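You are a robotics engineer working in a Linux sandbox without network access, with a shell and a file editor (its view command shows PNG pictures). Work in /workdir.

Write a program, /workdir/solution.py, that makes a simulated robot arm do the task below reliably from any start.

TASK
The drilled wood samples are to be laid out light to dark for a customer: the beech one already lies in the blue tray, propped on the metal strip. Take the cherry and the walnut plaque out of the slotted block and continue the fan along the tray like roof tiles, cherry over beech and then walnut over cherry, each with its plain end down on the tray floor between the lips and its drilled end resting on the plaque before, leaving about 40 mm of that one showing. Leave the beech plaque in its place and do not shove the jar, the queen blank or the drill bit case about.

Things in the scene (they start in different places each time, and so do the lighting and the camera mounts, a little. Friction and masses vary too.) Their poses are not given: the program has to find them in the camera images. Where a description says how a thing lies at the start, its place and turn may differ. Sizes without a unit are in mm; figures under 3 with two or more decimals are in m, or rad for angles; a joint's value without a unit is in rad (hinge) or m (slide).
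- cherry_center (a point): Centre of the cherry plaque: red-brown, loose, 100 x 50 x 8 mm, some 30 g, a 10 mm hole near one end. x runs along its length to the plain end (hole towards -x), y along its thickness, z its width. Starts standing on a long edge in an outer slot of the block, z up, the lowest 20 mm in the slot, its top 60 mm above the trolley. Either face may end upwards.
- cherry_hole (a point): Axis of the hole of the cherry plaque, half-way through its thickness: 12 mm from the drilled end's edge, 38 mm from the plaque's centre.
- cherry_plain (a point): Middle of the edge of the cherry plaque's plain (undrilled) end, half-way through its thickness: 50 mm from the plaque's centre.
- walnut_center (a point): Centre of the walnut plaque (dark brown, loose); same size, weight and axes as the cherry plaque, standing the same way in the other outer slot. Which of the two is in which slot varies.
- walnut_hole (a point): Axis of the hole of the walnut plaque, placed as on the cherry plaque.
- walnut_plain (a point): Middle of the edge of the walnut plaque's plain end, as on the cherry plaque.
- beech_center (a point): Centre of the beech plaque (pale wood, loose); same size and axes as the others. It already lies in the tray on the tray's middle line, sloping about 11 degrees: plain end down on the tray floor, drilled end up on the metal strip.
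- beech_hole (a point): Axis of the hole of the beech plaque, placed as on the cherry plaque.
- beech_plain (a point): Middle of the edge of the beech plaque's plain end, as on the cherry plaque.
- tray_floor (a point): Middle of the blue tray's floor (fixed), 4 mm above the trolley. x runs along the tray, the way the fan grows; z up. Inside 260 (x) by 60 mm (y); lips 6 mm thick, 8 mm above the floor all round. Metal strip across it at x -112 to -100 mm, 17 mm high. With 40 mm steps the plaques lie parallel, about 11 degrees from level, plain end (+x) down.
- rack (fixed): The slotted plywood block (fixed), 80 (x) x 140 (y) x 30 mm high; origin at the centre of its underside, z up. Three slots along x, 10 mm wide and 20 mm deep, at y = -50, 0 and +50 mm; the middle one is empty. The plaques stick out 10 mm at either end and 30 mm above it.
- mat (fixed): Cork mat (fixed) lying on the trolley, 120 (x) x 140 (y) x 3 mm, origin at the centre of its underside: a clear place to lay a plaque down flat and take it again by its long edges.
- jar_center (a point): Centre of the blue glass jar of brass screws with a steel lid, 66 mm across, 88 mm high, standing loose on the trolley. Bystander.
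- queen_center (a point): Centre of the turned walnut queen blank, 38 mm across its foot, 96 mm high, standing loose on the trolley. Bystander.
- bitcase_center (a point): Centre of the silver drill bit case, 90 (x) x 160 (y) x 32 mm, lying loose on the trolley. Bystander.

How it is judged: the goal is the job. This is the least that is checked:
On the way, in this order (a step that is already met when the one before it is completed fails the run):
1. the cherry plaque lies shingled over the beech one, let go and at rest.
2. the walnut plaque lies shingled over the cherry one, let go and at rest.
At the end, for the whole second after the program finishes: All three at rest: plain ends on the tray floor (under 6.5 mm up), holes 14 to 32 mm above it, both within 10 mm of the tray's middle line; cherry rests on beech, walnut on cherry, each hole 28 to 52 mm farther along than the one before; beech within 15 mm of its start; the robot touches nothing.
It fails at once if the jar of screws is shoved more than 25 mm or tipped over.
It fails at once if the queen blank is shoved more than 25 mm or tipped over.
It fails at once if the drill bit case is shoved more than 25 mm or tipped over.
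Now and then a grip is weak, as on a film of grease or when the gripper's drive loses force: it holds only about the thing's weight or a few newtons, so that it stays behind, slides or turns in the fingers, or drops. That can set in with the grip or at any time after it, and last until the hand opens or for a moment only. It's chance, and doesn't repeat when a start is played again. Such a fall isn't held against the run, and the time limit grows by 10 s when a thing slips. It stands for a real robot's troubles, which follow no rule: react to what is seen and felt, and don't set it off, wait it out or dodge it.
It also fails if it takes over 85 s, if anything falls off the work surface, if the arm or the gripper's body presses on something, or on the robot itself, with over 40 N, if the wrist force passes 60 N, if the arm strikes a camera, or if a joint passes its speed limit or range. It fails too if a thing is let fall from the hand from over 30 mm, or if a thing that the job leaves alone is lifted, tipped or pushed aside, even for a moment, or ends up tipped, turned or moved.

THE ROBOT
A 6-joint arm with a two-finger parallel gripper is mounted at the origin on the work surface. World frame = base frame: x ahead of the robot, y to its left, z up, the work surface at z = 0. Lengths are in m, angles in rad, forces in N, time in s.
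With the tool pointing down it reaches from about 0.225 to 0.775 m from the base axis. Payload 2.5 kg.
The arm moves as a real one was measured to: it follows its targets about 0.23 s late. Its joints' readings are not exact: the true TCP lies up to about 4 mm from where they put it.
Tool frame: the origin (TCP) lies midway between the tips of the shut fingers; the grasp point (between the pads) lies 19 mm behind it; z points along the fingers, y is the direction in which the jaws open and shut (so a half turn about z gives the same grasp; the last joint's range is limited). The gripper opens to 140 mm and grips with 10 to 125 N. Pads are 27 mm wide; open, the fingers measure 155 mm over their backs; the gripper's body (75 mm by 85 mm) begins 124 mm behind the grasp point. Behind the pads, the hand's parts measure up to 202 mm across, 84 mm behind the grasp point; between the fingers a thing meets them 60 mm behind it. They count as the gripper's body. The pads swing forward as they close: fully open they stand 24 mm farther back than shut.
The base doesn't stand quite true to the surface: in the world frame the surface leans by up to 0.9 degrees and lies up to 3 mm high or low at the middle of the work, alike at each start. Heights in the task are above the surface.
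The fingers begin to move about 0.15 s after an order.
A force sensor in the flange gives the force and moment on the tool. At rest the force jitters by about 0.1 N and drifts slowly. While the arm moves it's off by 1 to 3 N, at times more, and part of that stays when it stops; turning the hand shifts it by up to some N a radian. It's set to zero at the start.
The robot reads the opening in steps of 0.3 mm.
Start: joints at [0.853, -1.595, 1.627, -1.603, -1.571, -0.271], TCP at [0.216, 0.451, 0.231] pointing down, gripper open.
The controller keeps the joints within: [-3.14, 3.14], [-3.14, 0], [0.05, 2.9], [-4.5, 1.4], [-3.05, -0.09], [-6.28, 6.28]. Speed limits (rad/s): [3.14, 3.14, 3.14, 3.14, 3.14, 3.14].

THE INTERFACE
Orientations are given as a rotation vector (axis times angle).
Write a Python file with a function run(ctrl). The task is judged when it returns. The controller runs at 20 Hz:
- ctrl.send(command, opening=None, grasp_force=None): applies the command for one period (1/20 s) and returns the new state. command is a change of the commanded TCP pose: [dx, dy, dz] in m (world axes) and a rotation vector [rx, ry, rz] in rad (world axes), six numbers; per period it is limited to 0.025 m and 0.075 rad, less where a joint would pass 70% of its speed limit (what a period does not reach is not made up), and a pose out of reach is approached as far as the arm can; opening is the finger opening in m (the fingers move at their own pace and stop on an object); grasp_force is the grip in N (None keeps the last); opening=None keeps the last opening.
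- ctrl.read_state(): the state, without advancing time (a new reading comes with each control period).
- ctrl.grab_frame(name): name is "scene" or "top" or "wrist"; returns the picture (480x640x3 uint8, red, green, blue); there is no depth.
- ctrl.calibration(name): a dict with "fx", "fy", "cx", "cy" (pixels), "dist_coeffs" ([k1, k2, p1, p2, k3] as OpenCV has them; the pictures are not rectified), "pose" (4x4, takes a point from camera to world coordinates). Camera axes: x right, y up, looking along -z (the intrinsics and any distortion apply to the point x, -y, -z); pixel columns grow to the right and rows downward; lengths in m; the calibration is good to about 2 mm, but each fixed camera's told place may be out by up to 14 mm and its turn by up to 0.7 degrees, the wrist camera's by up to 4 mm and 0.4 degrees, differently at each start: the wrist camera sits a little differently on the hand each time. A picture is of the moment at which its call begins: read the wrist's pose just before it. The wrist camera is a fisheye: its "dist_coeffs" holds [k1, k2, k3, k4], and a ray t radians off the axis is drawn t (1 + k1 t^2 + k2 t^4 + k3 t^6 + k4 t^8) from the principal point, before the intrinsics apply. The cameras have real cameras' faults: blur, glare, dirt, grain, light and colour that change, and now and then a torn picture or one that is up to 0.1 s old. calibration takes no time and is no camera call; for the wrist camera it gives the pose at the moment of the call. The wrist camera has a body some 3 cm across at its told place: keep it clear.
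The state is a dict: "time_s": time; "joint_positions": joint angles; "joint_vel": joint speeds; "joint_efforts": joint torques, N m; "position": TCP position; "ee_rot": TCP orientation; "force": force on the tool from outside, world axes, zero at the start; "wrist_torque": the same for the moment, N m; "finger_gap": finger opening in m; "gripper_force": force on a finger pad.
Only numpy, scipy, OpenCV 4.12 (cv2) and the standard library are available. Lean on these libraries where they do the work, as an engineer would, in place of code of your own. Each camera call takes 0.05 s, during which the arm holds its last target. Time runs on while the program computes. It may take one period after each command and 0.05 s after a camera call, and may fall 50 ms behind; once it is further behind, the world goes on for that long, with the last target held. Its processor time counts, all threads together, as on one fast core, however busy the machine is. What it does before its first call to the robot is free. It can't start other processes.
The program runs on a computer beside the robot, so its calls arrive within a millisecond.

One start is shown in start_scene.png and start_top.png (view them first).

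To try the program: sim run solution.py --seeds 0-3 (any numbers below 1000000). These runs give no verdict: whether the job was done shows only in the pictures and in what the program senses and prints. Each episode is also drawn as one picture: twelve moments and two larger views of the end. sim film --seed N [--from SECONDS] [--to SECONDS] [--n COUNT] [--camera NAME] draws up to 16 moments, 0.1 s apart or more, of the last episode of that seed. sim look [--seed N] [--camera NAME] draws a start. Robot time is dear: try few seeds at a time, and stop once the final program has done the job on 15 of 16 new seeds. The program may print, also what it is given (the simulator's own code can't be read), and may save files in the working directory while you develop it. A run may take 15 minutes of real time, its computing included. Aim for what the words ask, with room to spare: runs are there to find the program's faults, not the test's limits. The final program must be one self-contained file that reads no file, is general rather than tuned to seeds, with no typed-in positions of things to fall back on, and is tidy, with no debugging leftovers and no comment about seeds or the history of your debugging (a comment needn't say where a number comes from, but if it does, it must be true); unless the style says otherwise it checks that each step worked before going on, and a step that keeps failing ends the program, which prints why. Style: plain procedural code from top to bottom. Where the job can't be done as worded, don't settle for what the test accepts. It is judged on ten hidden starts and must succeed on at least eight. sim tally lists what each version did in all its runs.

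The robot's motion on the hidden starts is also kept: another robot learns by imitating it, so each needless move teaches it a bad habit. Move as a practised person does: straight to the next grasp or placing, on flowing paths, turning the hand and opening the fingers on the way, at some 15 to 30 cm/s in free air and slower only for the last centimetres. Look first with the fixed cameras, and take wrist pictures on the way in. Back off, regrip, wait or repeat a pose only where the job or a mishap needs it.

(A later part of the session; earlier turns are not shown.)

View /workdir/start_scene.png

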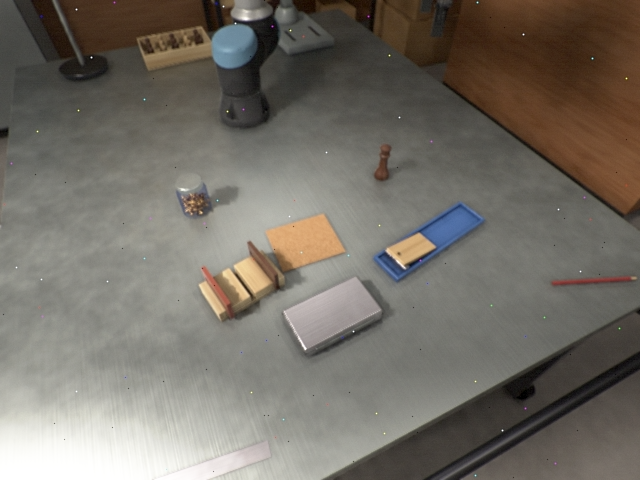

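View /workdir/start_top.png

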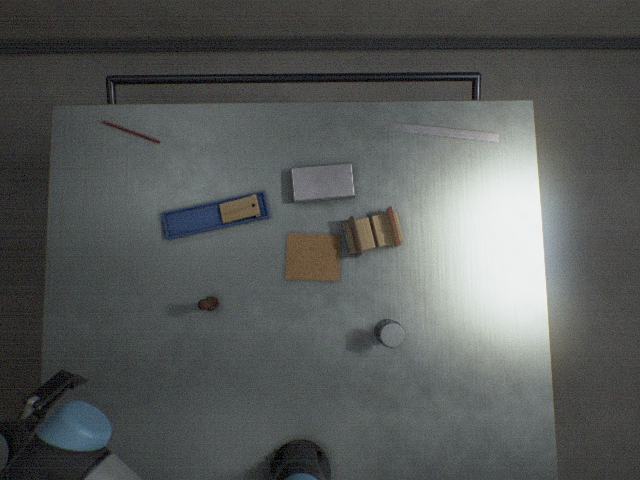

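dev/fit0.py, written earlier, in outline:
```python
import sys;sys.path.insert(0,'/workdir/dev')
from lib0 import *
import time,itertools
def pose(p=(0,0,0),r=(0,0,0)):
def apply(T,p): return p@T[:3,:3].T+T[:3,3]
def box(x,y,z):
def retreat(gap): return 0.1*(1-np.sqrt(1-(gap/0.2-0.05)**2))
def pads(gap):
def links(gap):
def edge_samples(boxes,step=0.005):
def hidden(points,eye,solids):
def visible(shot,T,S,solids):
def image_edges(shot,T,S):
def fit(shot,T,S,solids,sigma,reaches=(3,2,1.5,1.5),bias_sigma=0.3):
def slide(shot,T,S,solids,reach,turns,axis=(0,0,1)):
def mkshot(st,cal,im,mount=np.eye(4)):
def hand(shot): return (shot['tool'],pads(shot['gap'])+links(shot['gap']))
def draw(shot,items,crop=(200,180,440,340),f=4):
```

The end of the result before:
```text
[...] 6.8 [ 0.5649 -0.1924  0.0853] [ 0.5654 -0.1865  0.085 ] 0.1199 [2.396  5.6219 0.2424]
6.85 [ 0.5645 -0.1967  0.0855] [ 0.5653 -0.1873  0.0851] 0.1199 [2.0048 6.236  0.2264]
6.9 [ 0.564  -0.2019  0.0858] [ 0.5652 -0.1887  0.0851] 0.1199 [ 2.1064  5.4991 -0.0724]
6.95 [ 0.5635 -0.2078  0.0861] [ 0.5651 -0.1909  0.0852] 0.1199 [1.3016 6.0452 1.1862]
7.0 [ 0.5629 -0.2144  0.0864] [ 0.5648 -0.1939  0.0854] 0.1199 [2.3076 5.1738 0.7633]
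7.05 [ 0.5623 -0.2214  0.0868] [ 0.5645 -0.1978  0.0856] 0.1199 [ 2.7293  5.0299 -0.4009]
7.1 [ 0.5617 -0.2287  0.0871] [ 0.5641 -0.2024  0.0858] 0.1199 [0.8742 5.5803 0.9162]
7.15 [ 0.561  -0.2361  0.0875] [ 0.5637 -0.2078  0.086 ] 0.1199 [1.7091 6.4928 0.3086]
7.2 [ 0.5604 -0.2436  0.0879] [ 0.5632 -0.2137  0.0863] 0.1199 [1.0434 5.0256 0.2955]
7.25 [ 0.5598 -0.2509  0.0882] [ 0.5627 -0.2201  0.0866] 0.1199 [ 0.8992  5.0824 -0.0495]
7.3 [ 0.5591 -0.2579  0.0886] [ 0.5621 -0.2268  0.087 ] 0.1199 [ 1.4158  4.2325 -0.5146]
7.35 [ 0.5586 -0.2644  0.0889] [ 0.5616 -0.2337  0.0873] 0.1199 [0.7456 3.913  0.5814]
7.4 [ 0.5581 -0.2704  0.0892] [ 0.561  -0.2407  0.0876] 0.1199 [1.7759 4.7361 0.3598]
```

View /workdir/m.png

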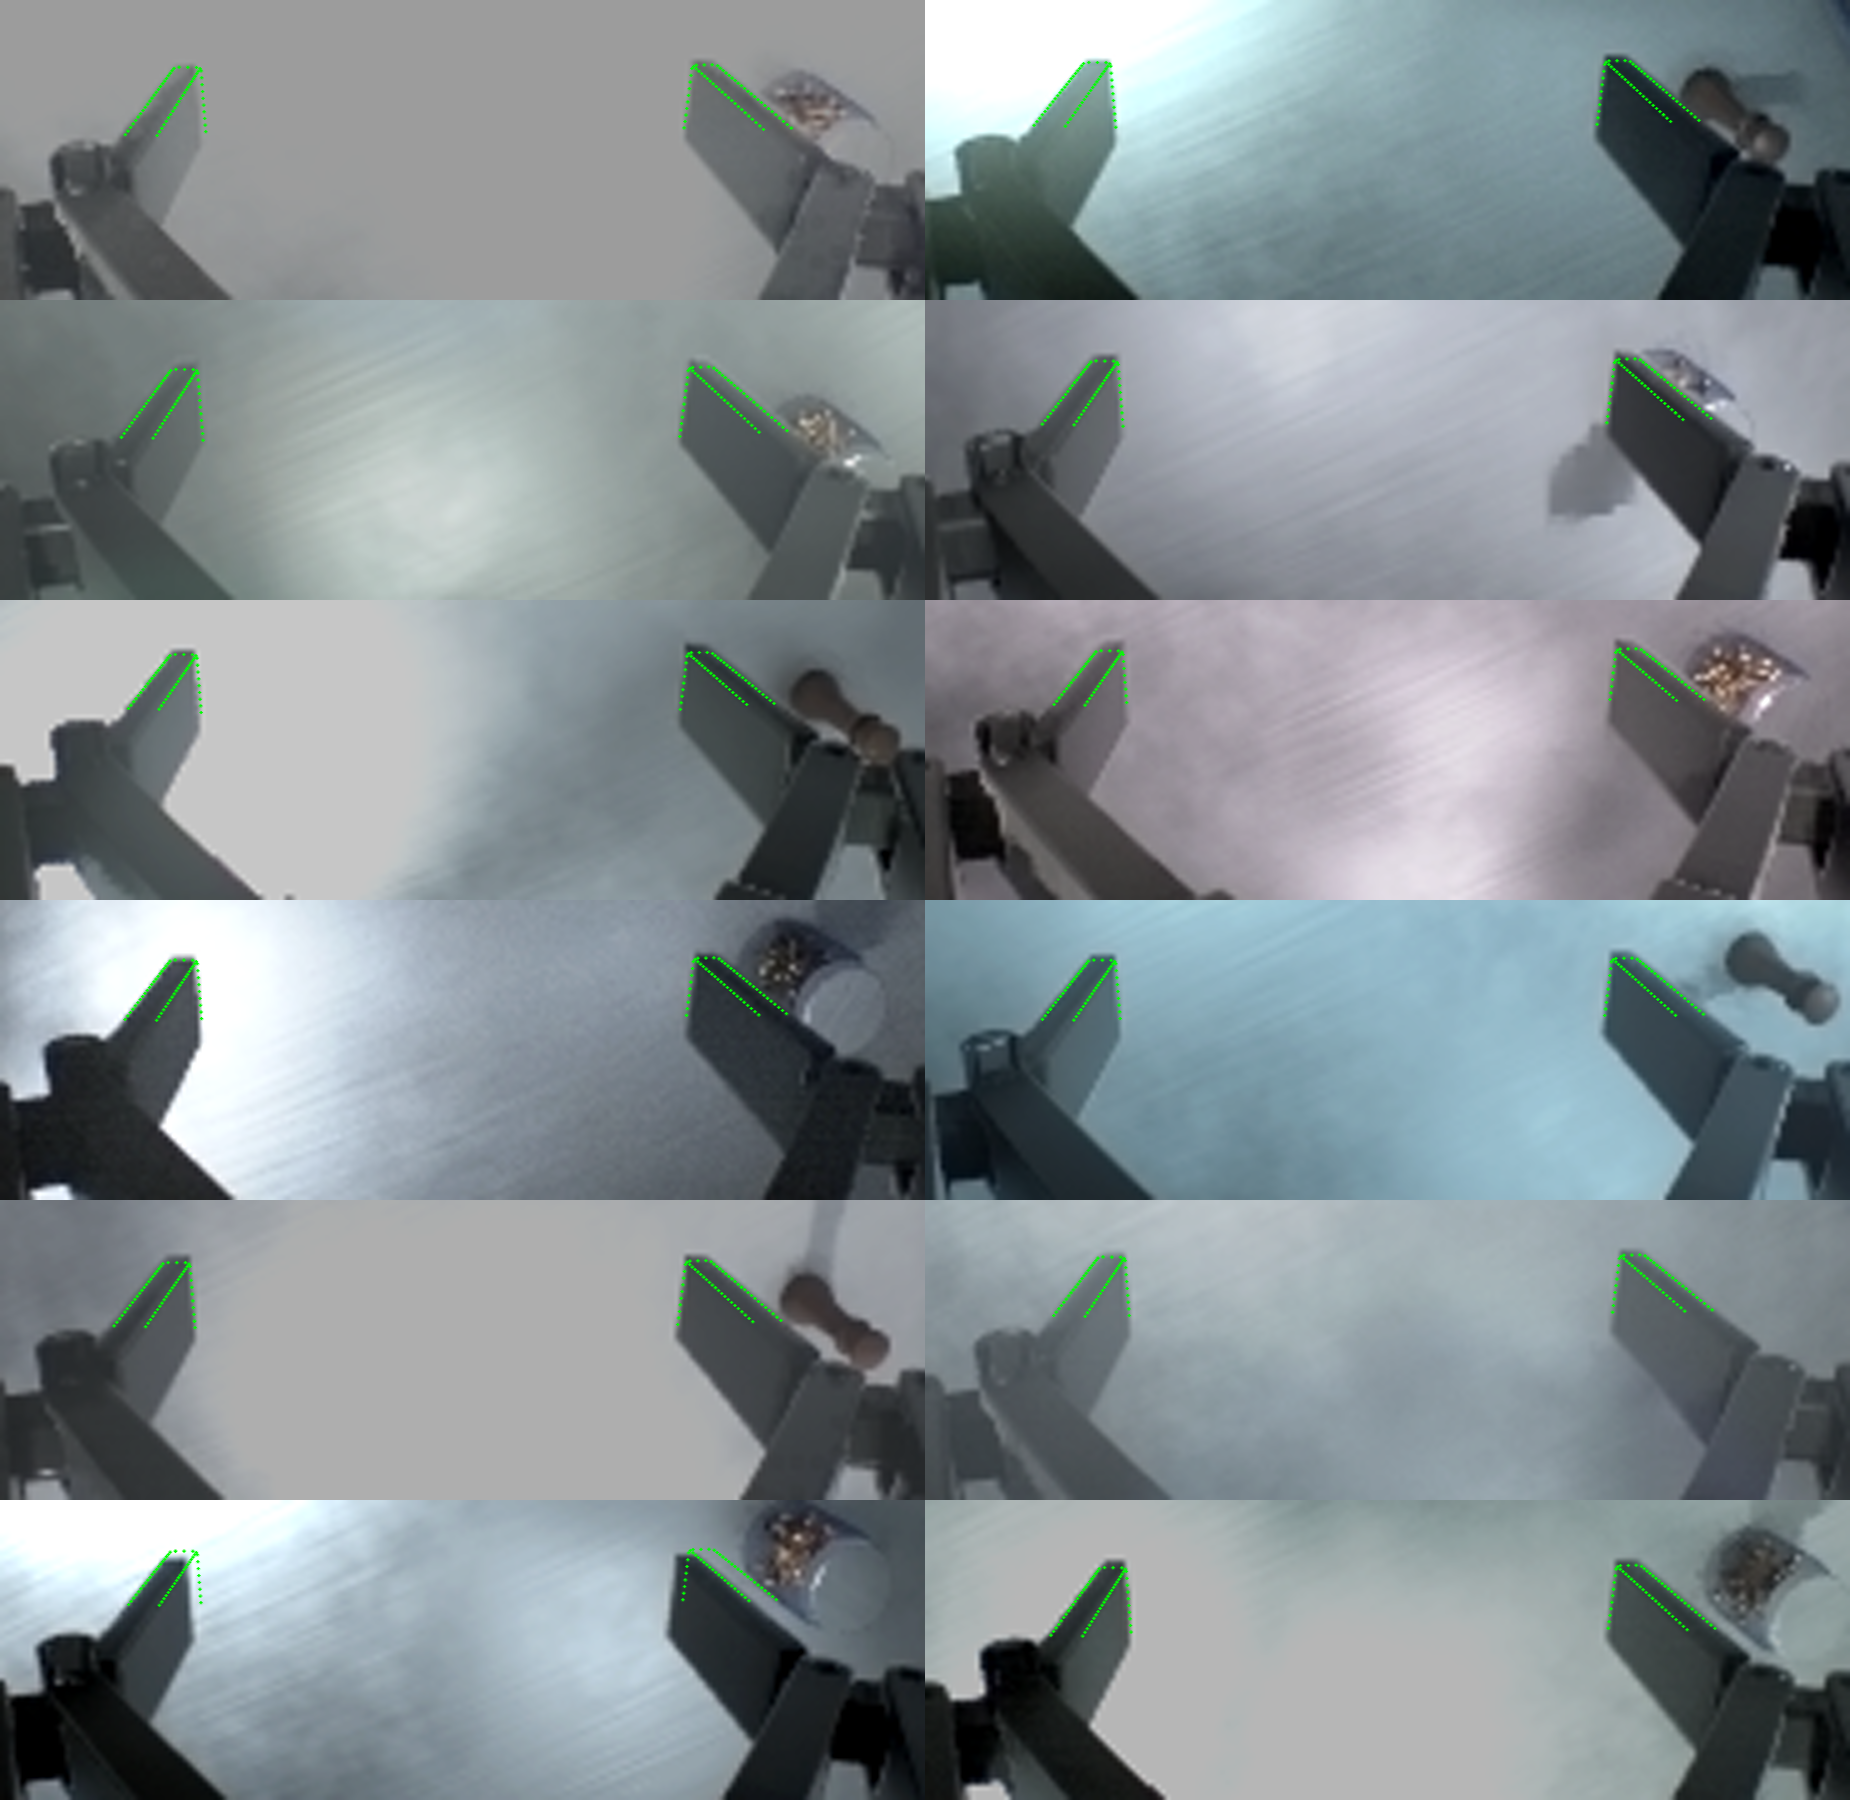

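```bash
cd /workdir; cat > dev/fit1.py <<'E'
from fit0 import *
def slide(shot,T,S,solids,shifts,turns=((0,0,0),)):
    S,_=visible(shot,T,S,solids)
    if 'edges' not in shot:
        L=cv2.log(cv2.GaussianBlur(shot['image'],(0,0),0.8)+15)
        gx,gy=cv2.Sobel(L,-1,1,0,scale=1/8),cv2.Sobel(L,-1,0,1,scale=1/8)
        one=np.ones((1,3),np.float32);xx,yy,xy=(cv2.transform(a,one) for a in(gx*gx,gy*gy,gx*gy))
        shot['edges']=cv2.merge([xx-yy,2*xy])/(xx+yy+0.08**2)[...,None]
    E=shot['edges'];best=(-9,None)
    for turn in turns:
        U=T@pose(r=turn);uv,n=image_edges(shot,U,S);P=apply(U,S[:,0])
        J=np.stack([project(shot,P+1e-3*e)-uv for e in np.eye(3)])/1e-3
        m=np.float32(uv+(shifts@J.reshape(3,-1)).reshape(len(shifts),-1,2))
        v=cv2.remap(E,m,None,cv2.INTER_LINEAR).reshape(len(shifts),-1)@np.float32(np.c_[n[:,0]**2-n[:,1]**2,2*n[:,0]*n[:,1]]).ravel()/len(S)
        if v.max()>best[0]: best=(v.max(),pose(shifts[v.argmax()])@U)
    return best[1],best[0]
def grid(rx,ry,rz,step):
    return np.array(list(itertools.product(*[np.arange(-r,r+1e-6,step) for r in(rx,ry,rz)])))
def padsamples(gap,w=13.5,th=7.5,dr=0):
    g,r=gap*500,retreat(gap)*1000+dr
    B=[box((-w,w),(s*g,s*(g+th)),(-r-62,-r)) for s in(1,-1)]
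    S=edge_samples(B,0.0015);S=S[S[:,0,2]>-(r+36)/1000]
    return S,B
def mountfit(shot,**k):
    S,B=padsamples(shot['gap'],**k);T=shot['tool']
    S,sil=visible(shot,T,S,[(T,B)]);S=S[sil]
    T1,_=slide(shot,T,S,[],grid(.006,.006,.006,.0012))
    T2,q,x,(pts,w)=fit(shot,T1,S,[],[.004]*3+[.003]*3,(1.5,1.5,1.5))
    uv,n=image_edges(shot,T2,S)
    return inv(T2)@shot['tool'],q,x,T2,S,((pts-uv)*n).sum(1)
if __name__=='__main__':
  for kw in({},{'w':14},{'dr':-1},{'th':7},{'th':6.5}):
    ims=[];X=[]
    for s in range(12):
        d=load(s);sh=mkshot(d['state'],d['wrist_cal'],np.median(d['wrist'],0));t=time.process_time()
        M,q,x,T,S,r=mountfit(sh,**kw);X.append(np.r_[M[:3,3]*1000,x[6],q,np.mean(np.minimum(abs(r),.7))])
        if not kw: print(s,X[-1],round(time.process_time()-t,3))
        ims.append(draw(sh,[(T,S,[])],(245,240,430,300),5))
    print(kw,np.mean(X,0),np.std(X,0))
    if not kw: cv2.imwrite('m.png',np.vstack([np.hstack(ims[i:i+2]) for i in range(0,12,2)]))
  for s in range(4):
    log,shots=pickle.load(open(f'/workdir/data/c{s}.pkl','rb'))
    for tag,st,c,im in shots:
        if tag=='move':continue
        M,q,x,T,S,r=mountfit(mkshot(st,c,im));print(s,tag,round(st['finger_gap'],4),M[:3,3]*1000,round(x[6],2),round(q,2))
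E
python3 dev/fit1.py
```

View /workdir/m.png

```text
0 [ 2.7376 -0.1865  3.1278  0.1722  0.4041  0.4037] 0.12
1 [ 0.541   3.2435 -0.0754  0.4843  0.9519  0.5273] 0.15
2 [ 2.4928  0.1416 -1.1431  0.6891  0.7884  0.643 ] 0.209
3 [-0.9995  0.8996  0.8924  0.7621  0.9158  0.6742] 0.139
4 [-2.0136  0.508  -3.316   0.8406  0.9359  0.6824] 0.215
5 [-1.5291 -0.2534  0.235   0.0959  0.5257  0.3091] 0.163
6 [-0.6951 -0.5018  2.3049  0.5689  0.9397  0.6059] 0.18
7 [-0.9002  1.6736  0.3106  0.6417  0.9372  0.647 ] 0.148
8 [ 0.0874  1.8634 -0.0403  0.5876  0.9457  0.6176] 0.177
9 [-1.2359 -1.1057  0.0434  0.601   0.8307  0.6302] 0.214
10 [ 1.1755  3.2571 -2.8114  0.5233  0.9746  0.5675] 0.111
11 [ 2.098  -0.8055 -1.8291  0.6212  0.9654  0.6311] 0.149
{} [ 0.1466  0.7278 -0.1918  0.549   0.8429  0.5782] [1.5745 1.4246 1.8066 0.2083 0.1787 0.1089]
{'w': 14} [ 0.7202  0.695  -0.1989  0.5423  0.7666  0.5442] [1.4609 1.4361 1.7959 0.2871 0.1926 0.1692]
{'dr': -1} [-0.0065  0.7191  0.5425  0.6174  0.874   0.6079] [1.8178 1.433  1.9598 0.1842 0.1455 0.0759]
{'th': 7} [-0.3644  0.7495 -0.1916  0.5897  0.9007  0.5837] [1.6798 1.4359 1.6909 0.1418 0.0708 0.0739]
{'th': 6.5} [-0.6163  0.8115  0.2926  0.5058  0.9004  0.5217] [1.6764 1.4295 1.6803 0.1519 0.0688 0.1051]
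0 start 0.1399 [ 2.8103 -0.2225  3.078 ] 0.17 0.44
0 far 0.1399 [ 1.4119 -0.3245 -0.1829] 0.84 0.85
0 mid 0.1399 [ 1.922  -0.4593  0.0748] 0.66 0.86
0 near 0.1199 [ 3.3009 -0.1284  2.1809] 0.17 0.61
0 near2 0.1199 [ 3.6112 -0.5798  2.476 ] 0.22 0.49
0 above 0.1 [ 1.3467 -0.2236  2.5691] 0.41 0.75
0 back 0.1199 [1.7808 0.1114 2.875 ] 0.55 0.68
0 mat 0.0501 [ 0.7735 -0.0833  3.0462] 0.59 0.81
0 tray 0.1 [ 2.1719 -0.6891 -0.3931] 0.66 0.82
1 start 0.1399 [ 0.5503  3.2423 -0.0674] 0.49 0.95
1 far 0.1399 [1.0065 3.3516 1.3854] 0.38 0.75
1 mid 0.1399 [-1.7383  3.5626  3.5127] 0.03 0.61
1 near 0.1199 [1.5377 3.254  0.1721] 0.85 0.84
1 near2 0.1199 [1.254  3.4171 0.8882] 0.82 0.86
1 above 0.1 [0.9894 3.477  1.6583] 0.29 0.73
1 back 0.1199 [0.5709 3.2733 1.1512] 0.51 0.92
1 mat 0.0501 [0.7651 3.2031 0.1509] 0.36 0.93
1 tray 0.1 [ 1.0618  3.0725 -0.1972] 0.51 0.9
2 start 0.1399 [ 2.464   0.154  -1.1192] 0.69 0.79
2 far 0.1399 [1.8329 0.3929 0.2465] 0.53 0.86
2 mid 0.1399 [ 1.8857  0.2447 -0.8445] 0.67 0.73
2 near 0.1199 [ 4.7683 -0.1006  1.6678] 0.05 0.43
2 near2 0.1199 [ 4.7838 -0.2916  2.2056] 0.13 0.38
2 above 0.1 [ 2.0052 -0.0158 -0.7009] 0.4 0.74
2 back 0.1199 [ 1.9852 -0.0408 -0.6699] 0.43 0.93
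2 mat 0.0501 [1.9148 0.0499 0.5761] 0.39 0.82
2 tray 0.1 [ 2.5137 -0.2755 -0.7303] 0.46 0.71
3 start 0.1399 [-1.008   0.9086  0.8713] 0.76 0.92
3 far 0.1399 [-1.0681  0.5471  1.7677] 0.6 0.86
3 mid 0.1399 [-0.7627  0.9508  1.1534] 0.87 0.83
3 near 0.1199 [-0.7058  0.9916  2.4455] 0.44 0.68
3 near2 0.1199 [-0.4354  0.7336  1.934 ] 0.6 0.66
3 above 0.1 [-0.9366  0.3077  0.5197] 0.7 0.87
3 back 0.1199 [-1.2849  0.4153  1.1226] 0.58 0.91
3 mat 0.0501 [-1.0707  0.6674  0.6074] 0.46 0.85
3 tray 0.1 [-0.8153  0.6615  1.135 ] 0.38 0.89
```

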